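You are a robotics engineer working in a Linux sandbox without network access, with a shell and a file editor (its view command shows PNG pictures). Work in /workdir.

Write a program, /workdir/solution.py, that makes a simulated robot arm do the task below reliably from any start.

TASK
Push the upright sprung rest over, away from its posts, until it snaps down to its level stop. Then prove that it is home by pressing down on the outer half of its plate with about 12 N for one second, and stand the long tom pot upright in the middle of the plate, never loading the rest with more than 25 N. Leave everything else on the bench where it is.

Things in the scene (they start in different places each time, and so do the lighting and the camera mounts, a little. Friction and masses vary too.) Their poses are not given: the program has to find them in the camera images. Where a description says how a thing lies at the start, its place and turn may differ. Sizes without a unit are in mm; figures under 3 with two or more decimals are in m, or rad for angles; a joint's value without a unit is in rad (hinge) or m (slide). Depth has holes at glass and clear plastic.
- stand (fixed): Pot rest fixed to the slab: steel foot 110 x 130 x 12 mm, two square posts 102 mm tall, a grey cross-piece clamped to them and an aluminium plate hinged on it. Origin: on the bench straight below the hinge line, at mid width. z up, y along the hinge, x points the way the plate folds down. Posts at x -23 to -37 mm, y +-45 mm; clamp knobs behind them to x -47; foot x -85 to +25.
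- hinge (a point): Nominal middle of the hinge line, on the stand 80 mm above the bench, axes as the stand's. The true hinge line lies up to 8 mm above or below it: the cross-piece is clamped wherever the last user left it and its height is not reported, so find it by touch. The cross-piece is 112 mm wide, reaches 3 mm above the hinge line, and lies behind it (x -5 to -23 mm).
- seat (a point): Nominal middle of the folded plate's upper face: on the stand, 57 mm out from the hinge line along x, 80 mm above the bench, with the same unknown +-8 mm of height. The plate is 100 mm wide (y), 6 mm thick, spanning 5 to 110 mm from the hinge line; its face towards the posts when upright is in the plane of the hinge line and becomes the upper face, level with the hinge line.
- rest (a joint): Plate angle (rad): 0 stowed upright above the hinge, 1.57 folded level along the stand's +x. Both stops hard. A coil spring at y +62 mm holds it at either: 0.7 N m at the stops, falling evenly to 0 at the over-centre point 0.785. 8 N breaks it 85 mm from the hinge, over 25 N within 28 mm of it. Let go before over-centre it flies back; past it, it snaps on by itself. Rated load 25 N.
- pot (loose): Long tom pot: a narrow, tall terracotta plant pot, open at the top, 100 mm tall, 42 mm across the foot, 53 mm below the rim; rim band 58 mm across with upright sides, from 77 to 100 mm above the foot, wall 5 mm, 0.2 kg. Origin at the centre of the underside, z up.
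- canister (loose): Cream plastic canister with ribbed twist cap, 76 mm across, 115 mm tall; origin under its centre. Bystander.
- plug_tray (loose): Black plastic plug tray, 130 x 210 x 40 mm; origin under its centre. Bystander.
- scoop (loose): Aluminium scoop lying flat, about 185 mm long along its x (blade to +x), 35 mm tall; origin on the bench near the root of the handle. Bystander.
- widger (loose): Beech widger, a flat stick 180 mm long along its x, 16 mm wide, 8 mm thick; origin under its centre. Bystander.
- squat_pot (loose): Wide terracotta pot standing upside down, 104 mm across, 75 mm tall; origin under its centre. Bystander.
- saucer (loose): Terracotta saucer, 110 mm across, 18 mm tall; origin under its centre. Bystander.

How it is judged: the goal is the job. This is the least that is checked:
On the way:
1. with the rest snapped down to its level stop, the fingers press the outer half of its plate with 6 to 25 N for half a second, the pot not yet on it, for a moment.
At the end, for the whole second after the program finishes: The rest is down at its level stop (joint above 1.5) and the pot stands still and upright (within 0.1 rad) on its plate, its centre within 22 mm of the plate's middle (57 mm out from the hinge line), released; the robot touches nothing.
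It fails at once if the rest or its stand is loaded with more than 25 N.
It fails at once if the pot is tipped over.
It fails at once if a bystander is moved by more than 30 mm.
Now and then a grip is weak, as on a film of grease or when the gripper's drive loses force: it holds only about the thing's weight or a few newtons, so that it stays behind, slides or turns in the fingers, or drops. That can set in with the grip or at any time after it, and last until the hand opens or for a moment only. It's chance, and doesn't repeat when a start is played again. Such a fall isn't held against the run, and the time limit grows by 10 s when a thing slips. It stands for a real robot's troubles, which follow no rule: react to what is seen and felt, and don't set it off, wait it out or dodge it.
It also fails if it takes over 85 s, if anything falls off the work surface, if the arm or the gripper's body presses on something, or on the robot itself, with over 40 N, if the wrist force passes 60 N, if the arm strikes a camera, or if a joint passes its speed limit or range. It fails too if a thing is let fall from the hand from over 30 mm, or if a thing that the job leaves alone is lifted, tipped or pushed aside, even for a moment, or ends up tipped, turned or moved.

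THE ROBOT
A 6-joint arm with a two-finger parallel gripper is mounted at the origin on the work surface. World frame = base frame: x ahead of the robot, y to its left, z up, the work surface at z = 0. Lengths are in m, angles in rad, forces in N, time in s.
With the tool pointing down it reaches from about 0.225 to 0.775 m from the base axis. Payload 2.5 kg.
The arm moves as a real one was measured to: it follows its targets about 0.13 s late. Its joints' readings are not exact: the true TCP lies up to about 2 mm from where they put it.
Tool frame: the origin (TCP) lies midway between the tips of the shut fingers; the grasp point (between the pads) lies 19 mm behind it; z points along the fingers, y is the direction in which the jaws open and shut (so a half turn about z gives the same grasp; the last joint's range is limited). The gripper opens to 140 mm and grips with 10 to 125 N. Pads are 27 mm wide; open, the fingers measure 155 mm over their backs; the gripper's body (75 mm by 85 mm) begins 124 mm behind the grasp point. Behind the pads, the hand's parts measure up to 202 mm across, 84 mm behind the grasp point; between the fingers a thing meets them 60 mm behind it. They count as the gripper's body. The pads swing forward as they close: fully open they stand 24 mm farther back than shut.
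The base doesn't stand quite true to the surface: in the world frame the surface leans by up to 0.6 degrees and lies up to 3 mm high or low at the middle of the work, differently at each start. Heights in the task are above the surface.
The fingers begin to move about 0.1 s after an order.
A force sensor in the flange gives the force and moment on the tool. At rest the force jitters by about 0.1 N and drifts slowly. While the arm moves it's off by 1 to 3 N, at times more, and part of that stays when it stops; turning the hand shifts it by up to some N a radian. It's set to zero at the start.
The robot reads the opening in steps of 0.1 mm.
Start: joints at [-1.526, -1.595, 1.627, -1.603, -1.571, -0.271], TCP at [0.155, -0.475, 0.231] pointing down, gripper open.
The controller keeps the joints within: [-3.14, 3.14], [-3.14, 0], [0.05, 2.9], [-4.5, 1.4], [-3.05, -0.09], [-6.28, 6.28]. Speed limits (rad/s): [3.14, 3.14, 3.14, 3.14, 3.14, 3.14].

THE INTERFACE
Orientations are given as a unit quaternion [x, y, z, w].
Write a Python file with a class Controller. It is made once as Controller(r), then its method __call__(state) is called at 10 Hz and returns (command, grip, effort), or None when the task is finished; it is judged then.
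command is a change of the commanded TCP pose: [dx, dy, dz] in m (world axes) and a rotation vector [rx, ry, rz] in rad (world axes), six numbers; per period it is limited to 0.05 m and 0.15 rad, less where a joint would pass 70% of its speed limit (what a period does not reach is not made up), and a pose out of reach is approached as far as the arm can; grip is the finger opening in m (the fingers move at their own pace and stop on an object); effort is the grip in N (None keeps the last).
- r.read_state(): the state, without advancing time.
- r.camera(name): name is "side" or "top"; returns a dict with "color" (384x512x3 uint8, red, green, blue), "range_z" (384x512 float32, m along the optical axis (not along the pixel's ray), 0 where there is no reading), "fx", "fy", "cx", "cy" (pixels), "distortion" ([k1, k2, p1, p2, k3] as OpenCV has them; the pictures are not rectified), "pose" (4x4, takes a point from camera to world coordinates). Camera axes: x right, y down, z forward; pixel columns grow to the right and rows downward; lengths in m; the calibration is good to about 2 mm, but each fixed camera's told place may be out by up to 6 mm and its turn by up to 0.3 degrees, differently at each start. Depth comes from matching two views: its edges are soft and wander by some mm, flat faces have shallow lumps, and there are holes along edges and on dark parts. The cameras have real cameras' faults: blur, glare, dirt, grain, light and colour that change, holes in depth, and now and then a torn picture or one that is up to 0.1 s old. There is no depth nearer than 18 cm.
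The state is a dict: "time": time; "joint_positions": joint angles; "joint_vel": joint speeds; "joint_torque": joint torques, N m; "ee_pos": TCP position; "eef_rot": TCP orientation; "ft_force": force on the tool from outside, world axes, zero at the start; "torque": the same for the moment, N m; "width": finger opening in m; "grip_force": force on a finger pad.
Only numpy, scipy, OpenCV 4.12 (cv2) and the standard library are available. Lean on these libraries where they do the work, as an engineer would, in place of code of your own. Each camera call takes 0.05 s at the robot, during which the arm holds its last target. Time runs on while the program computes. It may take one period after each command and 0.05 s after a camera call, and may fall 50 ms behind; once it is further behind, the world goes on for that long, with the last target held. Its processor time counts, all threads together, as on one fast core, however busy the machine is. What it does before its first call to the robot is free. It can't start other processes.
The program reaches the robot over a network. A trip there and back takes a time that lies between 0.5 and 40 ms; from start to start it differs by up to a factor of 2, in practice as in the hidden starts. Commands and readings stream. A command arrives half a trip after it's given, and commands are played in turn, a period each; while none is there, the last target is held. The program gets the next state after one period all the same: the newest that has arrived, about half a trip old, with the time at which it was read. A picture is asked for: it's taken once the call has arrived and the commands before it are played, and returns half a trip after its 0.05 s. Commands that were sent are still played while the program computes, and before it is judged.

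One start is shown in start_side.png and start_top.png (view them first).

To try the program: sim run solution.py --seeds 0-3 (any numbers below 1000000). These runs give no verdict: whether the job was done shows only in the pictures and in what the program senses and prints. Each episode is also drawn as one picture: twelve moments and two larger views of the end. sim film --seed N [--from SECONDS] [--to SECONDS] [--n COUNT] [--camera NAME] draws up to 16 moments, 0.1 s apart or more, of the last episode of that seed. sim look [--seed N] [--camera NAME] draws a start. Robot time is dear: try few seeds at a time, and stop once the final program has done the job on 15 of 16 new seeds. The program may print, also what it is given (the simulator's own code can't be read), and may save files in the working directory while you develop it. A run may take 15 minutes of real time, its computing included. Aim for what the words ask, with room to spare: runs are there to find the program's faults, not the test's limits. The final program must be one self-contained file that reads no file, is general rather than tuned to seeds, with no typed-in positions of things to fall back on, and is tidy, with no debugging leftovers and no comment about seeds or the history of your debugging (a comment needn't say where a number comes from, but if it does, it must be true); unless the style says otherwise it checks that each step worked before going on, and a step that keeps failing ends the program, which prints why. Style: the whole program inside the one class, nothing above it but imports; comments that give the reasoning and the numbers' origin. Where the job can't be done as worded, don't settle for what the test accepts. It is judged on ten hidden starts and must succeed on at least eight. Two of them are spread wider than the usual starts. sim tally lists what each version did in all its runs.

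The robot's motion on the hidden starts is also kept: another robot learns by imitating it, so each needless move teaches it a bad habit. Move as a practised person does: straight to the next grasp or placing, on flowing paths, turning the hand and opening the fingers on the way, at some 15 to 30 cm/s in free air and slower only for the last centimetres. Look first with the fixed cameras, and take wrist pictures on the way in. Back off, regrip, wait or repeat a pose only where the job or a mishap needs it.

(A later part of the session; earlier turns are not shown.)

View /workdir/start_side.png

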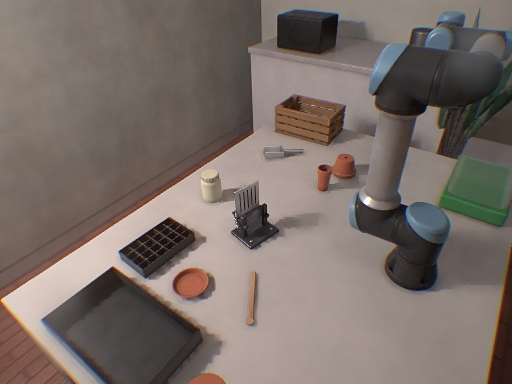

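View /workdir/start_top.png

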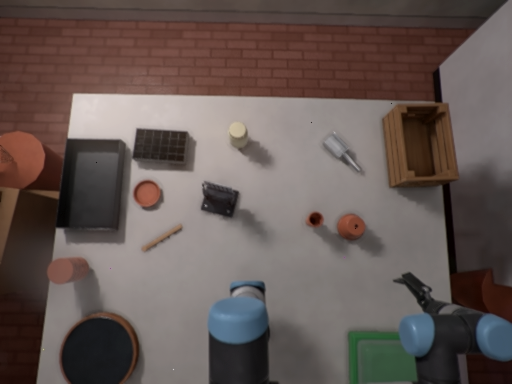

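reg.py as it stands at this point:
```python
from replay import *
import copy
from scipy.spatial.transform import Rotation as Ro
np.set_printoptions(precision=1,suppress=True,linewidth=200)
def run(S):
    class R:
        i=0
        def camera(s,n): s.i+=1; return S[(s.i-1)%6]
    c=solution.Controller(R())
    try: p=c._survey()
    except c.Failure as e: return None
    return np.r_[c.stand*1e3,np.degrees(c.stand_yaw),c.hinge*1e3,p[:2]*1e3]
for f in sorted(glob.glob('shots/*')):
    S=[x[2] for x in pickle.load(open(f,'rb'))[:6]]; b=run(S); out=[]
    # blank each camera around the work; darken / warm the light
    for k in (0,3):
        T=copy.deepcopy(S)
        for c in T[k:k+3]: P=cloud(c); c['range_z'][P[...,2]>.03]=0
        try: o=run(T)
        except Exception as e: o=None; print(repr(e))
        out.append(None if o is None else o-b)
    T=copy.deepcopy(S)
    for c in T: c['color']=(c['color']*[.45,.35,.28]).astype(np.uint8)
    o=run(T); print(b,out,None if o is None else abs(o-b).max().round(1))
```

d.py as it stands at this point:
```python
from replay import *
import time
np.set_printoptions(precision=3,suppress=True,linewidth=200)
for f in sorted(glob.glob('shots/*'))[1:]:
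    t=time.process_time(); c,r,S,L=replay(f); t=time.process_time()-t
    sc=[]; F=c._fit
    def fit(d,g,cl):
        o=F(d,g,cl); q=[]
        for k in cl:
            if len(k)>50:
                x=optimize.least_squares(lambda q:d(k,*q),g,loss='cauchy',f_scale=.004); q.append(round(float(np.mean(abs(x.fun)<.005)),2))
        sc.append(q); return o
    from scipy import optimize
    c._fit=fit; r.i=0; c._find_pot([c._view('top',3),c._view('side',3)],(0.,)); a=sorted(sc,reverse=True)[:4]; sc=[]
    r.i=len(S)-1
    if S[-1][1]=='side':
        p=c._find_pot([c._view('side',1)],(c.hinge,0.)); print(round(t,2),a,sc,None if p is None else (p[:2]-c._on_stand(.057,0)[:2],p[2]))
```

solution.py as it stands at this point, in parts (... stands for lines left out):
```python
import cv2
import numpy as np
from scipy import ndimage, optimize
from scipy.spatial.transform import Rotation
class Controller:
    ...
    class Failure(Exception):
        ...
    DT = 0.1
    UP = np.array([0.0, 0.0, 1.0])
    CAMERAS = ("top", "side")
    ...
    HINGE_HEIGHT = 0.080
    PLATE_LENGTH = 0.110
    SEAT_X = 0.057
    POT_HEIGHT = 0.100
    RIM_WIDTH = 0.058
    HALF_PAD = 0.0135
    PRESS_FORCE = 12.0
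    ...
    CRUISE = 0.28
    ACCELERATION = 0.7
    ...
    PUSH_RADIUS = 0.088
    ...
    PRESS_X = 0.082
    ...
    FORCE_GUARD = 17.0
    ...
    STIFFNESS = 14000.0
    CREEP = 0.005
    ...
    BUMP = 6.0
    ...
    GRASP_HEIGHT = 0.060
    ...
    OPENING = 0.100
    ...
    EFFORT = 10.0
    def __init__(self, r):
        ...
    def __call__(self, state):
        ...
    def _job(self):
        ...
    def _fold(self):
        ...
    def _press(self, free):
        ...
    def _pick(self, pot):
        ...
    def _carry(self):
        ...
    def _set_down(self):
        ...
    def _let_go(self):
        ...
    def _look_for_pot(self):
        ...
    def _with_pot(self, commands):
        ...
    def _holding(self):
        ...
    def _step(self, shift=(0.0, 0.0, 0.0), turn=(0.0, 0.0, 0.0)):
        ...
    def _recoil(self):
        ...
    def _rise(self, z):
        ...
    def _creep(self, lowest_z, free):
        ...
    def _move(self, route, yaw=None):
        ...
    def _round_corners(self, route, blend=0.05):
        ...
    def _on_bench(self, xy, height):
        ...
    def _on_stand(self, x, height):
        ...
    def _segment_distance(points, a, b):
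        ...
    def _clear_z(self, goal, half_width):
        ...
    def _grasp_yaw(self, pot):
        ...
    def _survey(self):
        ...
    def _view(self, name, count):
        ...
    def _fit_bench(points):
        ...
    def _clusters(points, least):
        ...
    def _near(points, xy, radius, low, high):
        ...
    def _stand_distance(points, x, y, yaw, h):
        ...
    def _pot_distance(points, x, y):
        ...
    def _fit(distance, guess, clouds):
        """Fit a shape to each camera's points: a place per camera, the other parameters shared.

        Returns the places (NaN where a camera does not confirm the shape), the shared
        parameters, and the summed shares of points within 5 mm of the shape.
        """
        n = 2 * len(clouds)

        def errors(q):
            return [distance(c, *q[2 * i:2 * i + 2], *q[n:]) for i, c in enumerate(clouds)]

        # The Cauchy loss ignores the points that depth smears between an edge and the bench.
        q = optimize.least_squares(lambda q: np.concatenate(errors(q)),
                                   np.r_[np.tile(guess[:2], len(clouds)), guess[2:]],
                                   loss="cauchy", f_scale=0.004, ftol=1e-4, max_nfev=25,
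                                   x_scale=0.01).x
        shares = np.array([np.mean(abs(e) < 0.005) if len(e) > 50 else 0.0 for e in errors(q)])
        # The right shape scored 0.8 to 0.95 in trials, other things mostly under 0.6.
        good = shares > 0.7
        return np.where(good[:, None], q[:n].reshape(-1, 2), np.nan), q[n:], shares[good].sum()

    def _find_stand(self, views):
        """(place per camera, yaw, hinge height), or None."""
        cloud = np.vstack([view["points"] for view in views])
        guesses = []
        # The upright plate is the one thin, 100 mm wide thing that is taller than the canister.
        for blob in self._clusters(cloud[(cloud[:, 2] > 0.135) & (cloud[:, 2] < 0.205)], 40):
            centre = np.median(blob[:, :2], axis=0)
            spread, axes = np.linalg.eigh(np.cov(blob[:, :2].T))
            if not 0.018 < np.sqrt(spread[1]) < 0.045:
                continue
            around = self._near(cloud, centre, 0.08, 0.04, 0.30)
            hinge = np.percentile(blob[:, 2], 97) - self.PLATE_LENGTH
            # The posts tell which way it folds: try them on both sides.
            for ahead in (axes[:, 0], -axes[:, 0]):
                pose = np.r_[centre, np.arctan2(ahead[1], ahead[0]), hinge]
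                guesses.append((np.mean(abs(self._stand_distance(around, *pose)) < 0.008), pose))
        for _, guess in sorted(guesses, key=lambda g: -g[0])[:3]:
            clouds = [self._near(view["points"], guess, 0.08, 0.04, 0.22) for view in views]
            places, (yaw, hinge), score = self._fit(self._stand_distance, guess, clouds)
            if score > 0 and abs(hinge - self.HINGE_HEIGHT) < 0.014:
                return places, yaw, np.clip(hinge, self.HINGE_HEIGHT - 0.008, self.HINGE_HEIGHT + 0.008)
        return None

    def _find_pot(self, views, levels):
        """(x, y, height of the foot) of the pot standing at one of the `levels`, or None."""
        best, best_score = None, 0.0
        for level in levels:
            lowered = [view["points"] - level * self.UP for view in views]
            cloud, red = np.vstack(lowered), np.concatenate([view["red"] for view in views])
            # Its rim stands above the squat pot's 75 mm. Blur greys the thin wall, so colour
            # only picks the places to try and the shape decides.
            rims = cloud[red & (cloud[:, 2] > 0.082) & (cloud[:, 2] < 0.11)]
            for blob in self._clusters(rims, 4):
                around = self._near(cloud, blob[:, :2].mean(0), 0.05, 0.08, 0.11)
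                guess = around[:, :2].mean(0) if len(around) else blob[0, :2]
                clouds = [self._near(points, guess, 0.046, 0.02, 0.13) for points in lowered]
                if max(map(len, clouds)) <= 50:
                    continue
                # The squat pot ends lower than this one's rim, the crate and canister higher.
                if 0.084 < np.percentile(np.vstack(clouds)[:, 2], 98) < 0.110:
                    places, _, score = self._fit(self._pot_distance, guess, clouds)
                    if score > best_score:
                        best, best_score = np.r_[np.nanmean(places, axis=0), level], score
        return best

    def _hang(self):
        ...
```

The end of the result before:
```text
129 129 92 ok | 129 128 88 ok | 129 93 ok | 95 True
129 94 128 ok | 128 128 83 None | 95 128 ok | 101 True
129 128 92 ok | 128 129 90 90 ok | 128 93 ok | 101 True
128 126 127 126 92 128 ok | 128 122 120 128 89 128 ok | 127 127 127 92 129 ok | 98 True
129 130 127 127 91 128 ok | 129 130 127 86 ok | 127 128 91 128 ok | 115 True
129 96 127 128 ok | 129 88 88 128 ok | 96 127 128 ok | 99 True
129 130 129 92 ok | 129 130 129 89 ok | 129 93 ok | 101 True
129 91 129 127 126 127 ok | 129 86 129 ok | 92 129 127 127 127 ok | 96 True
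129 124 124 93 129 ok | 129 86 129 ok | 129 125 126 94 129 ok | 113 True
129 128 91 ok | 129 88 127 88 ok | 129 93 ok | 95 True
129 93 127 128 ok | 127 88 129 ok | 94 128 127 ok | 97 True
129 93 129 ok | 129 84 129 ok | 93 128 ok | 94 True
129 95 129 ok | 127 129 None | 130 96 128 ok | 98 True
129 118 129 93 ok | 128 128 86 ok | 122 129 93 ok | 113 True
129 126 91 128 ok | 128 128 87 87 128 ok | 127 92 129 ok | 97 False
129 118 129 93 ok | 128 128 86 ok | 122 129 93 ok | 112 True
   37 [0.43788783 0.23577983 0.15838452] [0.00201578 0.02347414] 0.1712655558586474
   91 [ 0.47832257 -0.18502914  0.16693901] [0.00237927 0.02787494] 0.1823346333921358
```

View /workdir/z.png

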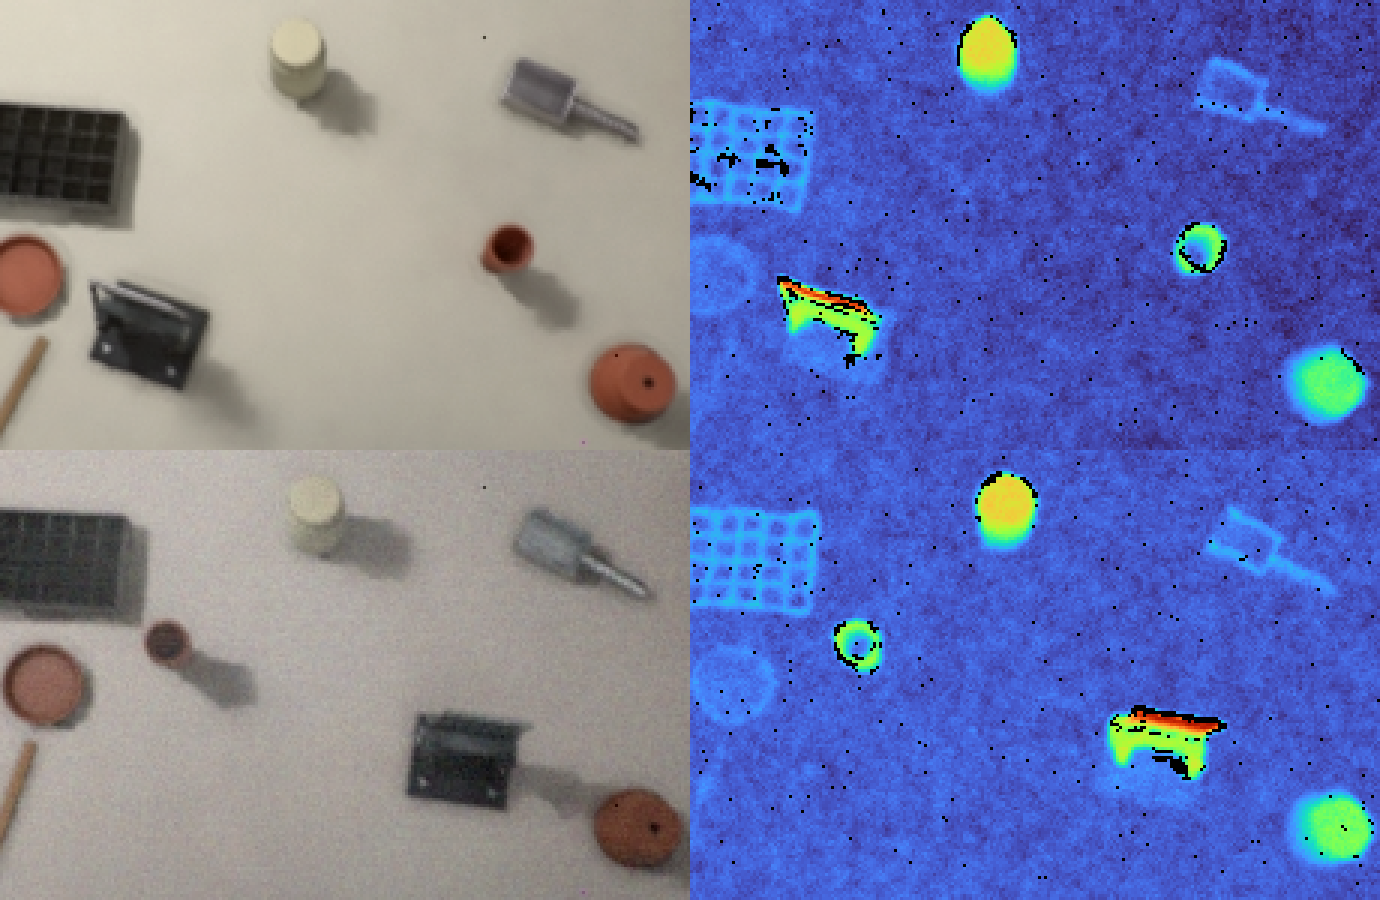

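```bash
cd /workdir; python3 - <<'E'
s=open('solution.py').read()
s=s.replace("if 0.084 < np.percentile(np.vstack(clouds)[:, 2], 98) < 0.110:","if 0.082 < np.percentile(np.vstack(clouds)[:, 2], 98) < 0.120:")
s=s.replace("# The squat pot ends lower than this one's rim, the crate and canister higher.","# The squat pot ends lower than this one's rim, and wooden crates higher.")
s=s.replace("< 0.205)], 40)","< 0.205)], 15)").replace("shares > 0.7","shares > 0.75")
s=s.replace("other things mostly under 0.6.","other things 0.72 at the most.")
open('solution.py','w').write(s)
E
OMP_NUM_THREADS=1 python3 reg.py | grep -c None;  OMP_NUM_THREADS=1 python3 d.py; awk 'length>100' solution.py; cat solution.py
```

```text
1
0.14 [[0.87, 0.89]] [[0.88]] (array([-0.002,  0.001]), np.float64(0.08014451615752594))
0.14 [[0.83, 0.9]] [[0.85]] (array([-0.   ,  0.003]), np.float64(0.07219514595011974))
0.16 [[0.88, 0.9]] [[0.82]] (array([-0.002,  0.003]), np.float64(0.07200000000000001))
0.16 [[0.87, 0.85]] [[0.9], [0.46], [0.6]] (array([ 0.001, -0.002]), np.float64(0.07826888539006005))
0.14 [[0.83, 0.89]] [[0.84], [0.53], [0.48]] (array([0.002, 0.003]), np.float64(0.088))
0.16 [[0.85, 0.91]] [[0.85], [0.44]] (array([0.003, 0.003]), np.float64(0.0772521461295936))
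0.14 [[0.83, 0.9]] [[0.92]] (array([-0.   ,  0.004]), np.float64(0.07682499277700633))
0.15 [[0.86, 0.91]] [[0.9], [0.59], [0.72]] (array([ 0.003, -0.   ]), np.float64(0.07200000000000001))
0.14 [[0.83, 0.91]] [[0.86], [0.58]] (array([-0.001,  0.   ]), np.float64(0.07668487692055595))
0.15 [[0.9, 0.85]] [[0.88]] (array([0.005, 0.001]), np.float64(0.08543885344008949))
0.19 [[0.86, 0.93]] [[0.87]] (array([0.   , 0.006]), np.float64(0.07858293962214473))
0.14 [[0.84, 0.91]] [[0.88]] (array([0.001, 0.001]), np.float64(0.08343680356957256))
0.14 [[0.83, 0.91]] [[0.84]] (array([-0.001,  0.007]), np.float64(0.08591296589735545))
0.14 [[0.8, 0.89], [0.54, 0.5]] [[0.84]] (array([0.   , 0.003]), np.float64(0.07808537677625801))
0.15 [[0.84, 0.87]] [[0.94], [0.46]] (array([ 0.   , -0.001]), np.float64(0.08520182224027316))
0.13 [[0.8, 0.89], [0.54, 0.5]] [[0.84]] (array([-0.002,  0.004]), np.float64(0.07808537677625801))
                return places, yaw, np.clip(hinge, self.HINGE_HEIGHT - 0.008, self.HINGE_HEIGHT + 0.008)
        """How far the pot's foot hangs below the TCP, which grows if it has slid; None if unseen."""
import cv2
import numpy as np
from scipy import ndimage, optimize
from scipy.spatial.transform import Rotation


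class Controller:
    """Folds the sprung rest, proves it with a 12 N press and stands the long tom on it.

    The job is a generator that yields one command a period. Lengths are in m. A "height"
    is measured from the bench, a "z" in the robot's frame. The hand points down throughout.
    """

    class Failure(Exception):
        """A step that did not work; the message says why."""

    DT = 0.1
    UP = np.array([0.0, 0.0, 1.0])
    CAMERAS = ("top", "side")

    # From the task's description.
    HINGE_HEIGHT = 0.080
    PLATE_LENGTH = 0.110
    SEAT_X = 0.057
    POT_HEIGHT = 0.100
    RIM_WIDTH = 0.058
    HALF_PAD = 0.0135
    PRESS_FORCE = 12.0

    # Free-air motion, within the 15 to 30 cm/s asked for.
    CRUISE = 0.28
    ACCELERATION = 0.7

    # At 88 mm the spring's 0.7 N m takes 8 N, and 22 mm of plate remain beyond the fingers.
    PUSH_RADIUS = 0.088
    # The outer half of the plate runs from 57 to 110 mm; the 27 mm tips lie wholly on it.
    PRESS_X = 0.082
    # Backing off at this force leaves room for the arm's lag below the rated 25 N.
    FORCE_GUARD = 17.0

    # Pressing on the plate measured 13 to 17 N per mm of command, felt about two periods
    # late. Creeping 0.5 mm a period therefore ends a touch at some 17 N at the most.
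    STIFFNESS = 14000.0
    CREEP = 0.005
    # Twice the 3 N that the sensor is off by while the arm moves: surely a contact.
    BUMP = 6.0

    # TCP above the pot's foot: the rim band (77 to 100 mm) lies well inside the pads.
    GRASP_HEIGHT = 0.060
    # 21 mm to spare on either side of the rim, twice the cameras' worst error.
    OPENING = 0.100
    # The gripper's least: the pads' friction (about 0.9) then holds some 18 N, ample for the
    # pot's 2 N, and a pot that lands early slides before the rest is overloaded.
    EFFORT = 10.0

    def __init__(self, r):
        self.r = r
        self.state = None
        self.calibration = {}
        self.job = self._job()

    def __call__(self, state):
        self.state = state
        try:
            return next(self.job, None)
        except self.Failure as why:
            print("Stopped:", why)
            return None

    # ------------------------------------------------------------------ the job

    def _job(self):
        self.position = np.array(self.state["ee_pos"])
        self.rotation = Rotation.from_quat(self.state["eef_rot"])
        self.grip = self.state["width"]
        pot = self._survey()

        for tries_left in (1, 0):
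            try:
                free = yield from self._fold()
                yield from self._press(free)
                break
            except self.Failure as why:
                yield from self._rise(self._on_stand(0, self.hinge + self.PLATE_LENGTH + 0.03)[2])
                if not tries_left:
                    raise
                print("Trying again:", why)

        for _ in range(4):
            try:
                yield from self._pick(pot)
                yield from self._carry()
                yield from self._set_down()
            except self.Failure as why:
                print("Mishap:", why)
            yield from self._let_go()
            pot = yield from self._look_for_pot()
            off = np.linalg.norm(pot[:2] - self._on_stand(self.SEAT_X, 0)[:2])
            if pot[2] > 0 and off < 0.015:
                print(f"Done: the pot stands {off * 1000:.0f} mm from the middle of the plate.")
                return
        raise self.Failure("the pot is still not in the middle of the plate after four tries")

    def _fold(self):
        """Come in behind the plate with shut fingers and follow its swing down.

        The fingers' leading edge keeps to an arc about the hinge, so it hardly slides on
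        the plate. The plate snaps away half way, and the same arc runs on to the press.
        Returns the vertical force reading in free air.
        """
        h, radius = self.hinge, self.PUSH_RADIUS
        self.grip = 0.0
        behind = self._on_stand(-0.090, h + self.PLATE_LENGTH + 0.03)
        route = []
        # The hand cannot come nearer to the base than 0.225 m: bend the way round that.
        line = np.linspace(self.position, behind, 21)[1:-1]
        reach = np.linalg.norm(line[:, :2], axis=1)
        if reach.min() < 0.26:
            widen = 0.29 / reach.min()
            route.append((line[reach.argmin()] * [widen, widen, 1.0], self.CRUISE))
        # Contact is due at x = -13.5 mm; the slow stretch covers the cameras' error.
        route += [(behind, self.CRUISE),
                  (self._on_stand(-0.062, h + radius), 0.2),
                  (self._on_stand(-0.026, h + radius), 0.15),
                  (self._on_stand(-0.010, h + radius), 0.05)]
        for angle in np.arange(0.2, 1.3, 0.2):
            x = (self.PRESS_X + self.HALF_PAD) * np.sin(angle) - self.HALF_PAD
            route.append((self._on_stand(x, h + radius * np.cos(angle)), 0.09))
        # Touch found the plate up to 6 mm above its seen height: stop short by twice that.
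        route.append((self._on_stand(self.PRESS_X, h + 0.012), 0.07))

        # Turning the hand shifts the force reading, so its zero is renewed until the
        # fingers are within 35 mm of touching.
        zero, pushing = self.state["ft_force"], False
        touch_point = self._on_stand(-self.HALF_PAD, h + radius)
        for command in self._move(route, self.stand_yaw):
            yield command
            pushing = pushing or np.linalg.norm(self.state["ee_pos"] - touch_point) < 0.035
            if np.linalg.norm(self.state["ft_force"] - zero) > self.FORCE_GUARD:
                yield self._recoil()
                raise self.Failure("the fingers met more resistance than the spring gives")
            if not pushing:
                zero = 0.7 * zero + 0.3 * self.state["ft_force"]
        return zero[2]

    def _press(self, free):
        """Find the folded plate by touch and hold 12 N on it for a second."""
        seen_z = self._on_stand(self.PRESS_X, self.hinge)[2]
        zero = yield from self._creep(seen_z - 0.014, free)
        if zero is None:
            raise self.Failure("the plate was not felt at its level stop")
        touch_z = self.state["ee_pos"][2]
        # The last two steps have not shown in the force yet: allow for them.
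        unfelt, held = [self.CREEP * self.DT] * 2, []
        for _ in range(50):
            force = self.state["ft_force"][2] - zero
            held = held + [force] if abs(force - self.PRESS_FORCE) < 1.5 else []
            if len(held) > 1.0 / self.DT:
                break
            coming = force + self.STIFFNESS * (0.5 * unfelt[0] + unfelt[1])
            step = np.clip(0.7 * (self.PRESS_FORCE - coming) / self.STIFFNESS, -5e-4, 3e-4)
            unfelt = [unfelt[1], step]
            yield self._step(-step * self.UP)
        else:
            raise self.Failure("the press did not settle at 12 N")
        self.plate_z = self.state["ee_pos"][2]
        if touch_z - self.plate_z > 0.003:
            raise self.Failure("the plate gave way under the press")
        print(f"The rest is home: it bore {np.mean(held):.1f} N for a second.")

    def _pick(self, pot):
        """Go over to the pot (x, y, height of its foot), opening on the way, and grip its rim."""
        grasp = self._on_bench(pot[:2], pot[2] + self.GRASP_HEIGHT)
        # The last 40 mm, past the rim, are straight down.
        top = max(self._clear_z(pot[:2], 0.08) + 0.025, grasp[2] + 0.085)
        route = [(np.r_[self.position[:2], max(top, self.position[2])], self.CRUISE),
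                 (np.r_[grasp[:2], top], self.CRUISE), (grasp, 0.16)]
        zero, start_z = None, self.position[2]
        for command in self._move(route, self._grasp_yaw(pot)):
            yield command
            # Open only once off the plate, so that the tips do not scrape it.
            if self.state["ee_pos"][2] > start_z + 0.002:
                self.grip = self.OPENING
            if zero is None and np.linalg.norm(self.position[:2] - pot[:2]) < 0.02:
                zero = self.state["ft_force"][2]
            if zero is not None and self.state["ft_force"][2] - zero > 10.0:
                yield self._recoil()
                raise self.Failure("the fingers landed on something beside the pot")
        # The fingers' delay and travel take about as long as the arm needs to arrive.
        self.grip = 0.0
        for _ in range(10):
            width = self.state["width"]
            yield self._step()
            if self._holding() and abs(self.state["width"] - width) < 0.001:
                return
        raise self.Failure("no firm grip on the pot's rim")

    def _carry(self):
        """Bring the pot over the seat, high enough to clear the plate even if it has slid."""
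        start, seat = self.position, self._on_stand(self.SEAT_X, 0)[:2]
        hover = self.plate_z + 0.035 + self.GRASP_HEIGHT
        top = max(hover, self._clear_z(seat, 0.05) + 0.025 + self.GRASP_HEIGHT)
        route = [(np.r_[start[:2], top], self.CRUISE), (np.r_[seat, top], self.CRUISE)]
        if top > hover + 0.005:
            route.append((np.r_[seat, hover], 0.15))
        for command in self._with_pot(self._move(route)):
            yield command
            # If the grip fades on the way up, the pot is put back at once. When it is
            # already under way, the plate is the nearest safe place.
            if not self._holding() and np.linalg.norm(self.position[:2] - start[:2]) < 0.005:
                yield from self._with_pot(self._move([(start, 0.15)]))
                raise self.Failure("the grip went weak during the lift")

    def _set_down(self):
        """Lower the pot until the plate takes its weight."""
        free, hang = self.state["ft_force"][2], self._hang()
        # Touch finds the last 7 mm, or the whole way if the pot's foot was not seen.
        if hang is not None and self.position[2] > self.plate_z + hang + 0.008:
            near = np.r_[self.position[:2], self.plate_z + hang + 0.007]
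            for command in self._with_pot(self._move([(near, 0.1)])):
                yield command
                if self.state["ft_force"][2] - free > self.BUMP:
                    return
        # In a weak grip the pot lands unfelt and slides up the pads. At the end of the
        # search it is on the plate either way, and the look afterwards confirms it.
        yield from self._with_pot(self._creep(self.plate_z + self.GRASP_HEIGHT - 0.010, free))

    def _let_go(self):
        """Open, and lift the fingertips 30 mm above the rim of a pot on the plate."""
        self.grip = self.OPENING
        for _ in range(10):
            if self.state["width"] > self.RIM_WIDTH + 0.012:
                break
            yield self._step()
        else:
            raise self.Failure("the fingers do not open")
        yield from self._rise(self.plate_z + self.POT_HEIGHT + 0.03)

    def _look_for_pot(self):
        """Where the pot stands now; the arm moves aside only if it hides the pot."""
        levels = (self.hinge, 0.0)
        for count in (1, 3):
            pot = self._find_pot([self._view("side", count)], levels)
            if pot is not None:
                return pot
        # Swing away from the side camera, which also uncovers the spot for the top one.
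        aside = Rotation.from_euler("z", -0.6).apply(self.position)
        yield from self._move([(aside + 0.04 * self.UP, self.CRUISE)])
        pot = self._find_pot([self._view(name, 3) for name in self.CAMERAS], levels)
        if pot is None:
            raise self.Failure("the pot is not seen standing, on the plate or on the bench")
        return pot

    def _with_pot(self, commands):
        """Pass commands on for as long as the rim keeps the fingers apart."""
        for command in commands:
            yield command
            if self.state["width"] < self.RIM_WIDTH - 0.008:
                raise self.Failure("the pot slipped out of the fingers")

    def _holding(self):
        return (abs(self.state["width"] - self.RIM_WIDTH) < 0.006
                and self.state["grip_force"] > 0.6 * self.EFFORT)

    # ------------------------------------------------------------------ motion

    def _step(self, shift=(0.0, 0.0, 0.0), turn=(0.0, 0.0, 0.0)):
        """One period's command; keeps count of the commanded pose."""
        self.position = self.position + shift
        self.rotation = Rotation.from_rotvec(turn) * self.rotation
        return np.r_[shift, turn], self.grip, self.EFFORT

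    def _recoil(self):
        """Take back the motion that is commanded but not yet made, and 2 mm more."""
        back = self.state["ee_pos"] - self.position
        length = np.linalg.norm(back) + 1e-9
        return self._step(back / length * min(length + 0.002, 0.045))

    def _rise(self, z):
        if z > self.position[2] + 0.001:
            yield from self._move([(np.r_[self.position[:2], z], self.CRUISE)])

    def _creep(self, lowest_z, free):
        """Sink until something is felt. Returns the force reading in free air, or None.

        The sensor's offset changes with every move, so a light touch is told from the
        median of the latest readings, once the arm's braking is out of them. Until then
< truncated lines 307-333 >
... * ds[i]))
        for i in reversed(range(len(ds))):
            v[i] = min(v[i], np.sqrt(v[i + 1] ** 2 + 2 * self.ACCELERATION * ds[i]))
        times = np.r_[0, np.cumsum(2 * ds / (v[1:] + v[:-1]))]

        turn = np.zeros(3)
        if yaw is not None:
            turn = (Rotation.from_euler("xz", [np.pi, yaw]) * self.rotation.inv()).as_rotvec()
        # The turn is eased in and out and peaks under 0.13 rad a period (the limit is 0.15).
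        least = int(np.ceil(np.linalg.norm(turn) / 0.08))
        periods = max(int(np.ceil(times[-1] / self.DT)), int(np.ceil(least / 0.7)), 1)
        turning = max(int(0.5 * periods), least, 1)
        turned = (1 - np.cos(np.pi * np.minimum(np.arange(periods + 1) / turning, 1))) / 2
        for k, share in enumerate(np.diff(turned), 1):
            goal = [np.interp(times[-1] * k / periods, times, axis) for axis in points.T]
            yield self._step(goal - self.position, turn * share)

    def _round_corners(self, route, blend=0.05):
        """The route as close points with a speed limit each, its corners cut by parabolas."""
        corners = np.array([self.position] + [corner for corner, _ in route])
        points, limits = [corners[0]], [0.0]
        u = np.linspace(0, 1, 21)[1:, None]
        for i, (corner, speed) in enumerate(route, 1):
            entry = leave = corner
            if i < len(route):
                legs = corners[[i - 1, i + 1]] - corner
                lengths = np.linalg.norm(legs, axis=1, keepdims=True) + 1e-9
                entry, leave = corner + legs / lengths * np.minimum(blend, lengths / 2)
            if np.linalg.norm(entry - points[-1]) > 1e-6:
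                points.extend(np.linspace(points[-1], entry, 41)[1:])
                limits += [speed] * 40
            if np.linalg.norm(leave - entry) > 1e-6:
                points.extend((1 - u) ** 2 * entry + 2 * u * (1 - u) * corner + u ** 2 * leave)
                limits += [speed] * 10 + [route[i][1]] * 10
        return np.array(points), np.array(limits)

    # ------------------------------------------------------------------ geometry

    def _on_bench(self, xy, height):
        return np.r_[xy, self.bench @ np.r_[xy, 1.0] + height]

    def _on_stand(self, x, height):
        """The point `x` out from the hinge line, at mid width."""
        ahead = np.array([np.cos(self.stand_yaw), np.sin(self.stand_yaw)])
        return self._on_bench(self.stand + x * ahead, height)

    @staticmethod
    def _segment_distance(points, a, b):
        """Distance in plan from each point to the segment from a to b."""
        along = np.clip((points[:, :2] - a) @ (b - a) / ((b - a) @ (b - a) + 1e-12), 0, 1)
        return np.linalg.norm(points[:, :2] - a - along[:, None] * (b - a), axis=1)

    def _clear_z(self, goal, half_width):
        """z of the tallest thing in the lane from the hand to `goal`."""
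        lane = self._segment_distance(self.obstacles, self.position[:2], goal) < half_width
        heights = np.sort(np.r_[np.zeros(4), self.obstacles[lane, 2]])
        # The three highest points may be strays.
        return self._on_bench(goal, heights[-4])[2]

    def _grasp_yaw(self, pot):
        """The least turn of the hand that keeps the open fingers clear of the pot's neighbours."""
        tall = self._near(self.obstacles, pot, 0.15, pot[2] + self.GRASP_HEIGHT - 0.015, 0.2)
        heading = self.rotation.apply([1.0, 0.0, 0.0])
        options = []
        for turn in np.radians(np.arange(-90, 91, 10)):
            yaw = np.arctan2(heading[1], heading[0]) + turn
            # The fingers' backs are 58 mm out and the links above them somewhat more.
            jaw = 0.065 * np.array([-np.sin(yaw), np.cos(yaw)])
            gaps = self._segment_distance(tall, pot[:2] - jaw, pot[:2] + jaw)
            gap = np.sort(np.r_[gaps, np.ones(3)])[2]
            options.append((min(gap, 0.04) - 0.002 * abs(turn), yaw))
        return max(options)[1]

    # ------------------------------------------------------------------ seeing

    def _survey(self):
        """Find the bench, the stand and the obstacles; returns the pot's place."""
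        for _ in range(3):
            views = [self._view(name, 3) for name in self.CAMERAS]
            stand = self._find_stand(views)
            if stand is None:
                continue
            places, self.stand_yaw, self.hinge = stand
            # Each camera is some mm out. Take their mean, and from now on shift what either
            # sees by its difference from that mean.
            self.stand = np.nanmean(places, axis=0)
            shifts = np.nan_to_num(self.stand - places)
            for view, shift in zip(views, shifts):
                view["points"][:, :2] += shift
            pot = self._find_pot(views, (0.0,))
            if pot is not None:
                break
        else:
            raise self.Failure("cannot find the " + ("upright rest" if stand is None else "pot"))
        for name, view, shift in zip(self.CAMERAS, views, shifts):
            self.calibration[name] = view["bench"], shift
        self.bench = np.mean([view["bench"] for view in views], axis=0)
        # The bench is within 3 mm of z = 0 at the middle of the work, which is better than
        # the cameras know it: believe only a third of the offset they see there.
        self.bench[2] -= 2 / 3 * self._on_bench((self.stand + pot[:2]) / 2, 0.0)[2]

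        # Obstacles: all but the pot, the robot, and the plate, which is about to fold.
        # The side camera's depth smears sideways at edges, so only the top one is used.
        points = views[0]["points"]
        of_pot = np.linalg.norm(points[:, :2] - pot[:2], axis=1) < 0.045
        of_stand = np.linalg.norm(points[:, :2] - self.stand, axis=1) < 0.085
        self.obstacles = points[~of_pot & (points[:, 2] < np.where(of_stand, 0.105, 0.2))]
        return pot

    def _view(self, name, count):
        """What stands on the bench as points (x, y, height), and which of them are terracotta."""
        shots = [self.r.camera(name) for _ in range(count)]
        cam = shots[0]
        # The median of three pictures outvotes a torn one and fills stray holes.
        depth = np.sort([shot["range_z"] for shot in shots], axis=0)[count // 2]
        rows, cols = np.nonzero(depth > 0)
        matrix = np.array([[cam["fx"], 0, cam["cx"]], [0, cam["fy"], cam["cy"]], [0, 0, 1]])
        pixels = np.c_[cols, rows].astype(np.float32)[:, None]
        rays = cv2.undistortPoints(pixels, matrix, np.asarray(cam["distortion"]))[:, 0]
        points = np.c_[rays, np.ones(len(rays))] * depth[rows, cols, None]
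        points = points @ cam["pose"][:3, :3].T + cam["pose"][:3, 3]
        reach = np.hypot(points[:, 0], points[:, 1])
        keep = (reach > 0.2) & (reach < 0.85) & (points[:, 0] > 0.1) & (points[:, 2] > -0.03)
        points, rows, cols = points[keep], rows[keep], cols[keep]

        # Heights are taken from the bench as this camera sees it, which cancels its tilt.
        bench, shift = self.calibration.get(name) or (self._fit_bench(points), 0.0)
        points[:, 2] -= points[:, :2] @ bench[:2] + bench[2]
        points[:, :2] += shift
        # Redness is judged against the grey bench, whatever the colour of the light.
        colour = sum(shot["color"][rows, cols] / count for shot in shots) + 5.0
        redness = colour[:, 0] / colour[:, 1]
        red = redness > 1.25 * np.median(redness[abs(points[:, 2]) < 0.005])
        raised = points[:, 2] > 0.02
        return {"points": points[raised], "red": red[raised], "bench": bench,
                "eye": cam["pose"][:3, 3]}

    @staticmethod
    def _fit_bench(points):
        """(a, b, c) of the plane z = a x + b y + c, refitted without what lies on it."""
        low = points[points[:, 2] < 0.025][::5]
        design, flat = np.c_[low[:, :2], np.ones(len(low))], np.ones(len(low), bool)
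        for band in (0.012, 0.008, 0.008):
            plane = np.linalg.lstsq(design[flat], low[flat, 2], rcond=None)[0]
            flat = abs(design @ plane - low[:, 2]) < band
        return plane

    @staticmethod
    def _clusters(points, least):
        """Groups of at least `least` points that touch on a 10 mm plan grid."""
        if len(points) == 0:
            return []
        cells = ((points[:, :2] - points[:, :2].min(0)) / 0.01).astype(int)
        grid = np.zeros(cells.max(0) + 1, bool)
        grid[tuple(cells.T)] = True
        labels = ndimage.label(grid, np.ones((3, 3)))[0][tuple(cells.T)]
        return [points[labels == k] for k in np.flatnonzero(np.bincount(labels) >= least)]

    @staticmethod
    def _near(points, xy, radius, low, high):
        close = np.linalg.norm(points[:, :2] - xy[:2], axis=1) < radius
        return points[close & (points[:, 2] > low) & (points[:, 2] < high)]

    @staticmethod
    def _stand_distance(points, x, y, yaw, h):
        """Distance from the upright plate, cross-piece and posts, with the hinge at height h."""
        boxes = np.array([[0.0, 0.006, -0.050, 0.050, h + 0.005, h + 0.110],
                          [-0.023, -0.005, -0.056, 0.056, h - 0.020, h + 0.003],
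                          [-0.037, -0.023, 0.038, 0.052, 0.0, 0.102],
                          [-0.037, -0.023, -0.052, -0.038, 0.0, 0.102]])
        c, s = np.cos(yaw), np.sin(yaw)
        local = ((points - [x, y, 0]) @ [[c, -s, 0], [s, c, 0], [0, 0, 1]])[:, None]
        out = np.maximum(boxes[:, ::2] - local, local - boxes[:, 1::2])
        return (np.linalg.norm(np.maximum(out, 0), axis=2) + np.minimum(out.max(2), 0)).min(1)

    @staticmethod
    def _pot_distance(points, x, y):
        """Distance from the 5 mm wall of a pot that stands at height 0."""
        height = points[:, 2]
        wall = np.where(height > 0.077, 0.029, 0.021 + 0.0055 * height / 0.077) - 0.0025
        across = np.linalg.norm(points[:, :2] - [x, y], axis=1) - wall
        return np.hypot(across, np.maximum(height - 0.0975, 0)) - 0.0025

    @staticmethod
    def _fit(distance, guess, clouds):
        """Fit a shape to each camera's points: a place per camera, the other parameters shared.

        Returns the places (NaN where a camera does not confirm the shape), the shared
        parameters, and the summed shares of points within 5 mm of the shape.
        """
        n = 2 * len(clouds)

        def errors(q):
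            return [distance(c, *q[2 * i:2 * i + 2], *q[n:]) for i, c in enumerate(clouds)]

        # The Cauchy loss ignores the points that depth smears between an edge and the bench.
        q = optimize.least_squares(lambda q: np.concatenate(errors(q)),
                                   np.r_[np.tile(guess[:2], len(clouds)), guess[2:]],
                                   loss="cauchy", f_scale=0.004, ftol=1e-4, max_nfev=25,
                                   x_scale=0.01).x
        shares = np.array([np.mean(abs(e) < 0.005) if len(e) > 50 else 0.0 for e in errors(q)])
        # The right shape scored 0.8 to 0.95 in trials, other things 0.72 at the most.
        good = shares > 0.75
        return np.where(good[:, None], q[:n].reshape(-1, 2), np.nan), q[n:], shares[good].sum()

    def _find_stand(self, views):
        """(place per camera, yaw, hinge height), or None."""
        cloud = np.vstack([view["points"] for view in views])
        guesses = []
        # The upright plate is the one thin, 100 mm wide thing that is taller than the canister.
        for blob in self._clusters(cloud[(cloud[:, 2] > 0.135) & (cloud[:, 2] < 0.205)], 15):
            centre = np.median(blob[:, :2], axis=0)
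            spread, axes = np.linalg.eigh(np.cov(blob[:, :2].T))
            if not 0.018 < np.sqrt(spread[1]) < 0.045:
                continue
            around = self._near(cloud, centre, 0.08, 0.04, 0.30)
            hinge = np.percentile(blob[:, 2], 97) - self.PLATE_LENGTH
            # The posts tell which way it folds: try them on both sides.
            for ahead in (axes[:, 0], -axes[:, 0]):
                pose = np.r_[centre, np.arctan2(ahead[1], ahead[0]), hinge]
                guesses.append((np.mean(abs(self._stand_distance(around, *pose)) < 0.008), pose))
        for _, guess in sorted(guesses, key=lambda g: -g[0])[:3]:
            clouds = [self._near(view["points"], guess, 0.08, 0.04, 0.22) for view in views]
            places, (yaw, hinge), score = self._fit(self._stand_distance, guess, clouds)
            if score > 0 and abs(hinge - self.HINGE_HEIGHT) < 0.014:
                return places, yaw, np.clip(hinge, self.HINGE_HEIGHT - 0.008, self.HINGE_HEIGHT + 0.008)
        return None

    def _find_pot(self, views, levels):
        """(x, y, height of the foot) of the pot standing at one of the `levels`, or None."""
        best, best_score = None, 0.0
        for level in levels:
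            lowered = [view["points"] - level * self.UP for view in views]
            cloud, red = np.vstack(lowered), np.concatenate([view["red"] for view in views])
            # Its rim stands above the squat pot's 75 mm. Blur greys the thin wall, so colour
            # only picks the places to try and the shape decides.
            rims = cloud[red & (cloud[:, 2] > 0.082) & (cloud[:, 2] < 0.11)]
            for blob in self._clusters(rims, 4):
                around = self._near(cloud, blob[:, :2].mean(0), 0.05, 0.08, 0.11)
                guess = around[:, :2].mean(0) if len(around) else blob[0, :2]
                clouds = [self._near(points, guess, 0.046, 0.02, 0.13) for points in lowered]
                if max(map(len, clouds)) <= 50:
                    continue
                # The squat pot ends lower than this one's rim, and wooden crates higher.
                if 0.082 < np.percentile(np.vstack(clouds)[:, 2], 98) < 0.120:
                    places, _, score = self._fit(self._pot_distance, guess, clouds)
                    if score > best_score:
                        best, best_score = np.r_[np.nanmean(places, axis=0), level], score
        return best

    def _hang(self):
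        """How far the pot's foot hangs below the TCP, which grows if it has slid; None if unseen."""
        view = self._view("side", 1)
        tcp = self.r.read_state()["ee_pos"]
        height = self.hinge + tcp[2] - self.plate_z
        points = self._near(view["points"][view["red"]], tcp, 0.06, self.hinge - 0.01, height)
        if len(points) < 50:
            return None
        # Depth smears at the foot but its coloured outline is sharp, so slide each point
        # along its ray to the distance of the pot's near side before reading its height.
        rays = points - view["eye"]
        ranges = np.linalg.norm(rays[:, :2], axis=1)
        heights = view["eye"][2] + rays[:, 2] * np.median(ranges) / ranges
        # Against set-downs found by touch, the sixth lowest point lay 6 +- 2 mm above the foot.
        foot = np.sort(heights)[5] - 0.006
        # The pot cannot slide upwards.
        return max(height - foot, self.GRASP_HEIGHT)
```

```bash
cd /workdir; python3 - <<'E'
s=open('solution.py').read()
def rep(a,b):
    global s
    assert s.count(a)==1,a
    s=s.replace(a,b)
rep('''    # The gripper's least: the pads' friction (about 0.9) then holds some 18 N, ample for the
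    # pot's 2 N, and a pot that lands early slides before the rest is overloaded.
''','''    # The gripper's least. The pot was measured to slide in this grip at about 20 N: ample for
    # its 2 N weight, and under the rest's 25 N should it land earlier than expected.
''')
rep("def _fit(distance, guess, clouds):","def _fit(distance, guess, clouds, least_share):")
rep('''        # The right shape scored 0.8 to 0.95 in trials, other things 0.72 at the most.
        good = shares > 0.75''','''        good = shares > least_share''')
rep('''            places, (yaw, hinge), score = self._fit(self._stand_distance, guess, clouds)
            if score > 0 and abs(hinge - self.HINGE_HEIGHT) < 0.014:
                return places, yaw, np.clip(hinge, self.HINGE_HEIGHT - 0.008, self.HINGE_HEIGHT + 0.008)
''','''            # The stand measured shares over 0.8; the slack is for a close neighbour's points.
            places, (yaw, hinge), score = self._fit(self._stand_distance, guess, clouds, 0.65)
            # The hinge is clamped within 8 mm of its nominal height.
            if score > 0 and abs(hinge - self.HINGE_HEIGHT) < 0.014:
                return places, yaw, np.clip(hinge, *(self.HINGE_HEIGHT + np.array([-0.008, 0.008])))
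''')
rep('''                    places, _, score = self._fit(self._pot_distance, guess, clouds)
''','''                    # The pot measured shares of 0.8 and more, other things 0.72 at the most.
                    places, _, score = self._fit(self._pot_distance, guess, clouds, 0.75)
''')
rep("How far the pot's foot hangs below the TCP, which grows if it has slid; None if unseen.","How far the pot's foot hangs below the TCP (more if it has slid); None if unseen.")
rep('''        zero, start_z = None, self.position[2]
''','''        # The force is zeroed above the pot, to feel a finger landing on the way down.
        zero, start_z = None, self.position[2]
''')
rep('''            if pot[2] > 0 and off < 0.015:''','''            # 15 mm leaves the camera's error as margin to the 22 mm that are allowed.
            if pot[2] > 0 and off < 0.015:''')
open('solution.py','w').write(s)
E
awk 'length>100' solution.py; OMP_NUM_THREADS=1 python3 reg.py | grep -c None; sim run solution.py --seeds 100-107 | grep -v printed
```

```text
1
seed 100: ran (19.32 s, 0.07 s of it while the program computed)
  peaks (forces smoothed over 0.04 s; joint_speed as a share of its limit): {'wrist_N': 13.24, 'joint_speed': 0.29}
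    The rest is home: it bore 11.6 N for a second.
    Done: the pot stands 2 mm from the middle of the plate.
seed 101: ran (16.89 s)
  peaks (forces smoothed over 0.04 s; joint_speed as a share of its limit): {'wrist_N': 13.1, 'joint_speed': 0.21}
    The rest is home: it bore 11.6 N for a second.
    Done: the pot stands 5 mm from the middle of the plate.
seed 102: ran (20.62 s)
  peaks (forces smoothed over 0.04 s; joint_speed as a share of its limit): {'wrist_N': 13.03, 'joint_speed': 0.31}
    The rest is home: it bore 11.6 N for a second.
    Done: the pot stands 3 mm from the middle of the plate.
seed 103: ran (17.44 s, 0.1 s of it while the program computed)
  peaks (forces smoothed over 0.04 s; joint_speed as a share of its limit): {'wrist_N': 12.98, 'joint_speed': 0.24}
    The rest is home: it bore 11.5 N for a second.
    Done: the pot stands 3 mm from the middle of the plate.
seed 104: ran (20.03 s, 0.08 s of it while the program computed)
  peaks (forces smoothed over 0.04 s; joint_speed as a share of its limit): {'wrist_N': 13.11, 'joint_speed': 0.24}
    The rest is home: it bore 11.4 N for a second.
    Done: the pot stands 3 mm from the middle of the plate.
seed 105: ran (19.53 s)
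  peaks (forces smoothed over 0.04 s; joint_speed as a share of its limit): {'wrist_N': 12.96, 'joint_speed': 0.32}
    The rest is home: it bore 11.8 N for a second.
    Done: the pot stands 1 mm from the middle of the plate.
seed 106: ran (17.67 s)
  peaks (forces smoothed over 0.04 s; joint_speed as a share of its limit): {'wrist_N': 13.2, 'joint_speed': 0.2}
    The rest is home: it bore 11.4 N for a second.
    Done: the pot stands 5 mm from the middle of the plate.
seed 107: ran (20.18 s, 0.06 s of it while the program computed)
  peaks (forces smoothed over 0.04 s; joint_speed as a share of its limit): {'wrist_N': 12.98, 'joint_speed': 0.27}
    The rest is home: it bore 11.7 N for a second.
    Done: the pot stands 3 mm from the middle of the plate.
seed 100 drawn, picture: /workdir/pics/film_31_100.png
seed 101 drawn, picture: /workdir/pics/film_31_101.png
seed 102 drawn, picture: /workdir/pics/film_31_102.png
seed 103 drawn, picture: /workdir/pics/film_31_103.png
seed 104 drawn, picture: /workdir/pics/film_31_104.png
seed 105 drawn, picture: /workdir/pics/film_31_105.png
seed 106 drawn, picture: /workdir/pics/film_31_106.png
seed 107 drawn, picture: /workdir/pics/film_31_107.png
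8 run
```

```bash
cd /workdir; sim run solution.py --seeds 108-115 | grep -v -e printed -e drawn; sim tally; python3 - <<'E'
import cv2,glob,numpy as np
T=[]
for s in range(100,116):
    im=cv2.imread(glob.glob('pics/film_*_%d.png'%s)[0]); c=cv2.resize(im[750:1030,720:1040],None,fx=1.4,fy=1.4,interpolation=cv2.INTER_CUBIC); cv2.putText(c,str(s),(5,20),0,.7,(0,255,255),2); T.append(c)
cv2.imwrite('z.png',np.vstack([np.hstack(T[k:k+4]) for k in range(0,16,4)]))
E
```

View /workdir/z.png

```text
seed 108: ran (19.59 s, 0.05 s of it while the program computed)
  peaks (forces smoothed over 0.04 s; joint_speed as a share of its limit): {'wrist_N': 13.5, 'joint_speed': 0.33}
    The rest is home: it bore 11.6 N for a second.
    Done: the pot stands 2 mm from the middle of the plate.
seed 109: ran (18.58 s)
  peaks (forces smoothed over 0.04 s; joint_speed as a share of its limit): {'wrist_N': 13.4, 'joint_speed': 0.23}
    The rest is home: it bore 11.8 N for a second.
    Done: the pot stands 2 mm from the middle of the plate.
seed 110: ran (18.62 s, 0.08 s of it while the program computed)
  peaks (forces smoothed over 0.04 s; joint_speed as a share of its limit): {'wrist_N': 13.2, 'joint_speed': 0.21}
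    The rest is home: it bore 11.4 N for a second.
    Done: the pot stands 4 mm from the middle of the plate.
seed 111: ran (19.68 s, 0.05 s of it while the program computed)
  peaks (forces smoothed over 0.04 s; joint_speed as a share of its limit): {'wrist_N': 13.2, 'joint_speed': 0.31}
    The rest is home: it bore 11.7 N for a second.
    Done: the pot stands 3 mm from the middle of the plate.
seed 112: ran (20.37 s, 0.08 s of it while the program computed)
  peaks (forces smoothed over 0.04 s; joint_speed as a share of its limit): {'wrist_N': 13.14, 'joint_speed': 0.28}
    The rest is home: it bore 11.6 N for a second.
    Done: the pot stands 3 mm from the middle of the plate.
seed 113: ran (17.81 s, 0.06 s of it while the program computed)
  peaks (forces smoothed over 0.04 s; joint_speed as a share of its limit): {'wrist_N': 13.31, 'joint_speed': 0.28}
    The rest is home: it bore 11.5 N for a second.
    Done: the pot stands 5 mm from the middle of the plate.
seed 114: ran (15.54 s)
  peaks (forces smoothed over 0.04 s; joint_speed as a share of its limit): {'wrist_N': 13.55, 'joint_speed': 0.35}
    The rest is home: it bore 11.8 N for a second.
    Done: the pot stands 6 mm from the middle of the plate.
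seed 115: ran (17.5 s)
  peaks (forces smoothed over 0.04 s; joint_speed as a share of its limit): {'wrist_N': 12.77, 'joint_speed': 0.25}
    The rest is home: it bore 11.8 N for a second.
    Done: the pot stands 4 mm from the middle of the plate.
8 run
version 1, probe.py: 6 runs, on seeds 0-5; peak wrist force 0 N, highest fall 0 mm, largest shift of a thing to be left alone 0 mm
version 2, dev.py: 1 runs, on seeds 0; peak wrist force 12 N, highest fall 0 mm, largest shift of a thing to be left alone 0 mm
version 3, dev.py: 4 runs, on seeds 1-4; peak wrist force 14 N, highest fall 0 mm, largest shift of a thing to be left alone 0 mm
version 4, dev.py: 8 runs, on seeds 5-12; peak wrist force 13 N, highest fall 0 mm, largest shift of a thing to be left alone 0 mm
version 5, devA.py: 1 runs, on seeds 13; peak wrist force 13 N, highest fall 0 mm, largest shift of a thing to be left alone 0 mm
version 6, devB.py: 1 runs, on seeds 14; peak wrist force 23 N, highest fall 0 mm, largest shift of a thing to be left alone 0 mm
version 7, devC.py: 1 runs, on seeds 15; peak wrist force 13 N, highest fall 0 mm, largest shift of a thing to be left alone 0 mm
version 8, devB.py: 1 runs, on seeds 14; peak wrist force 18 N, highest fall 0 mm, largest shift of a thing to be left alone 0 mm
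version 9, solution.py as it stands: 16 runs, on seeds 100-115; peak wrist force 14 N, highest fall 0 mm, largest shift of a thing to be left alone 0 mm
```

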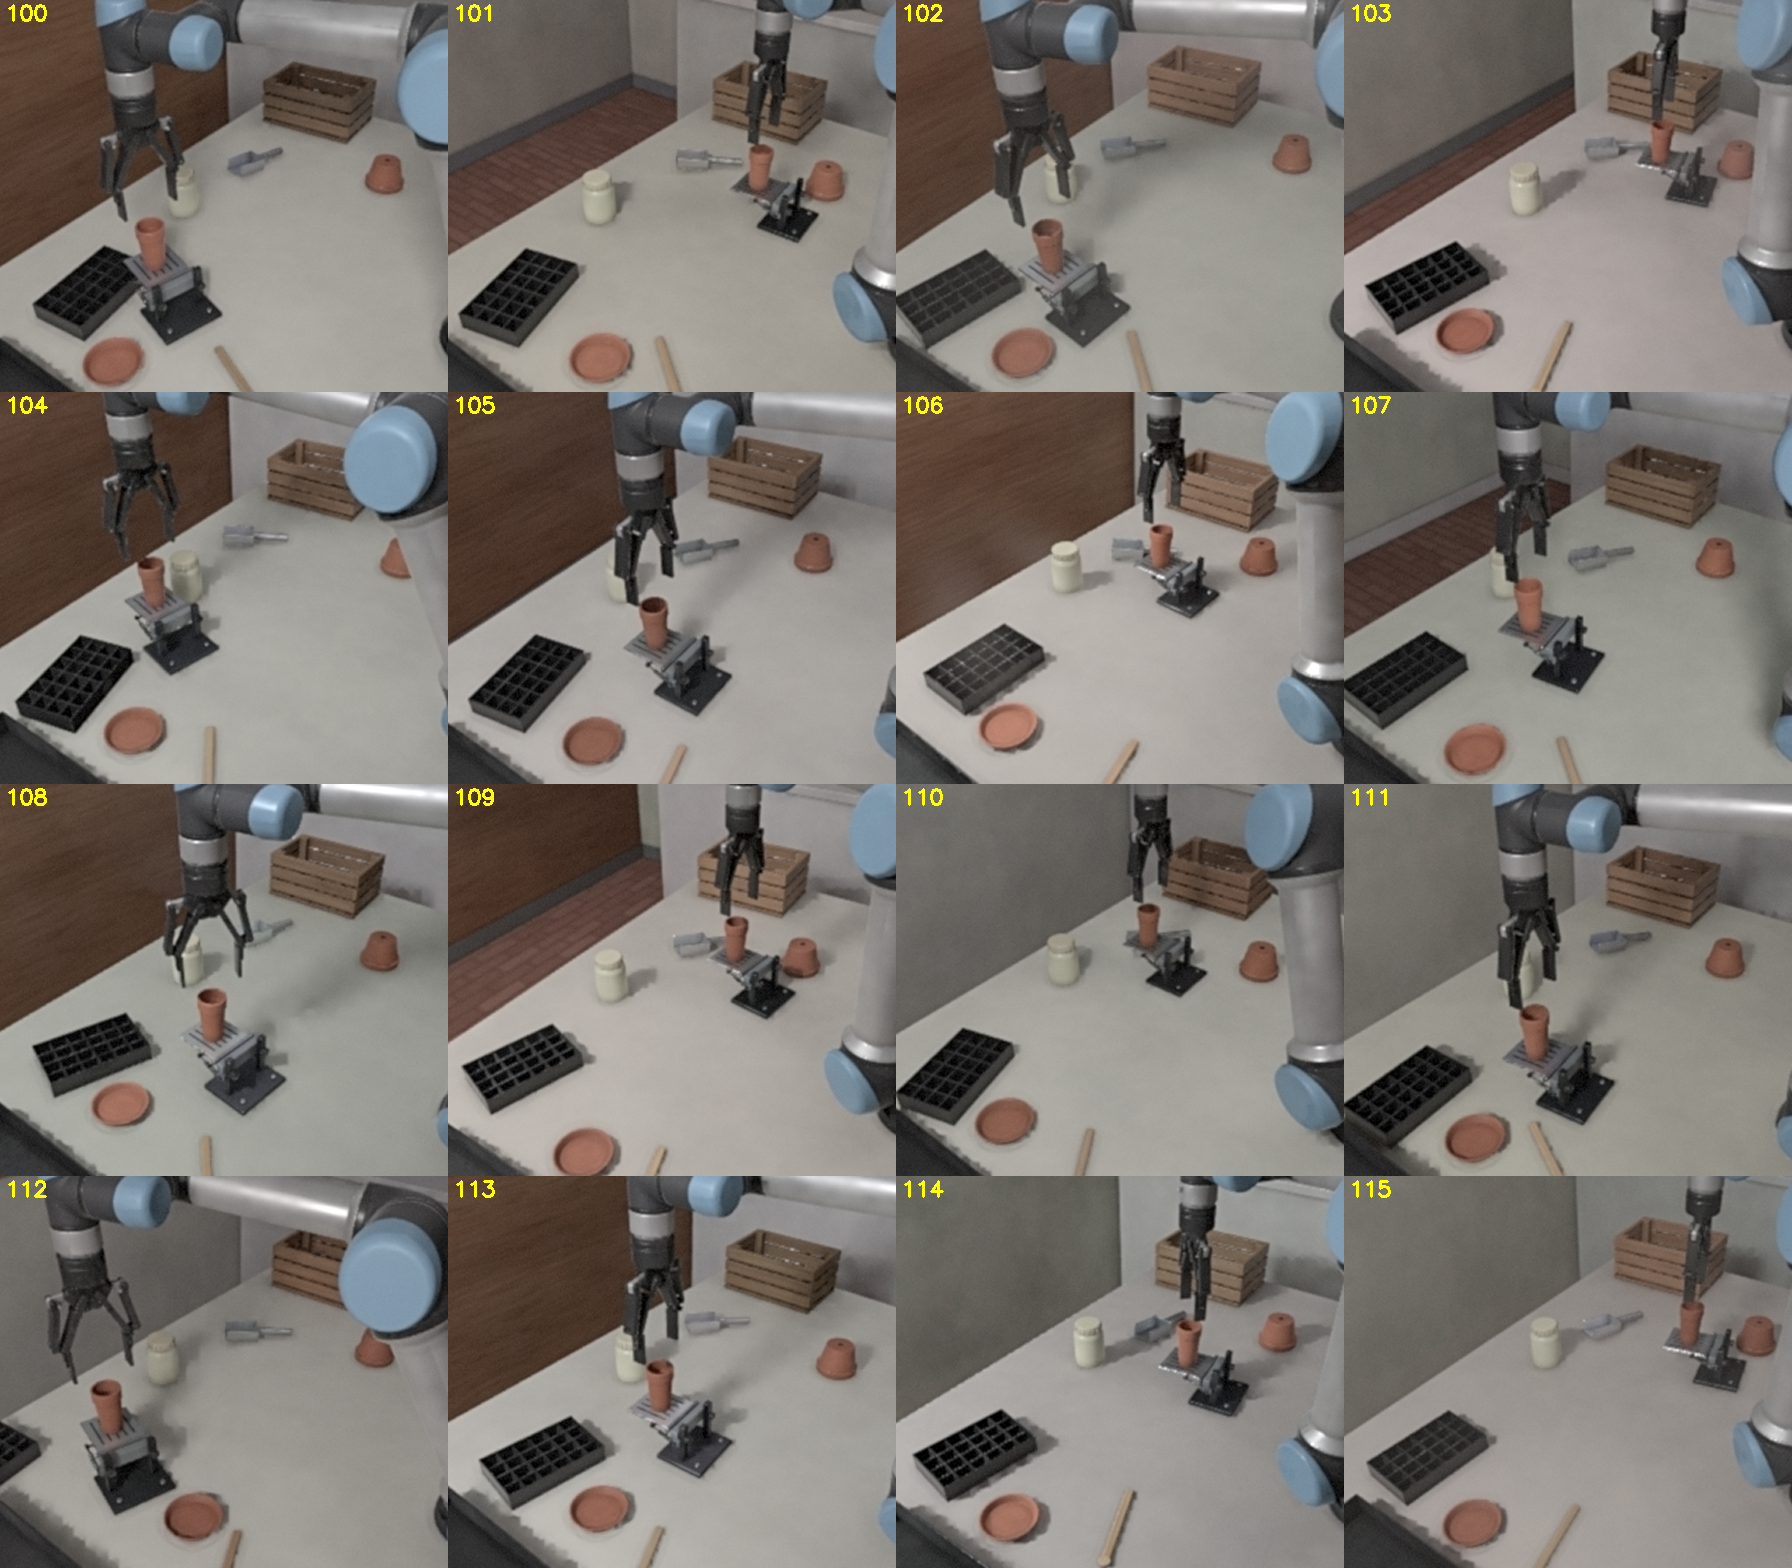

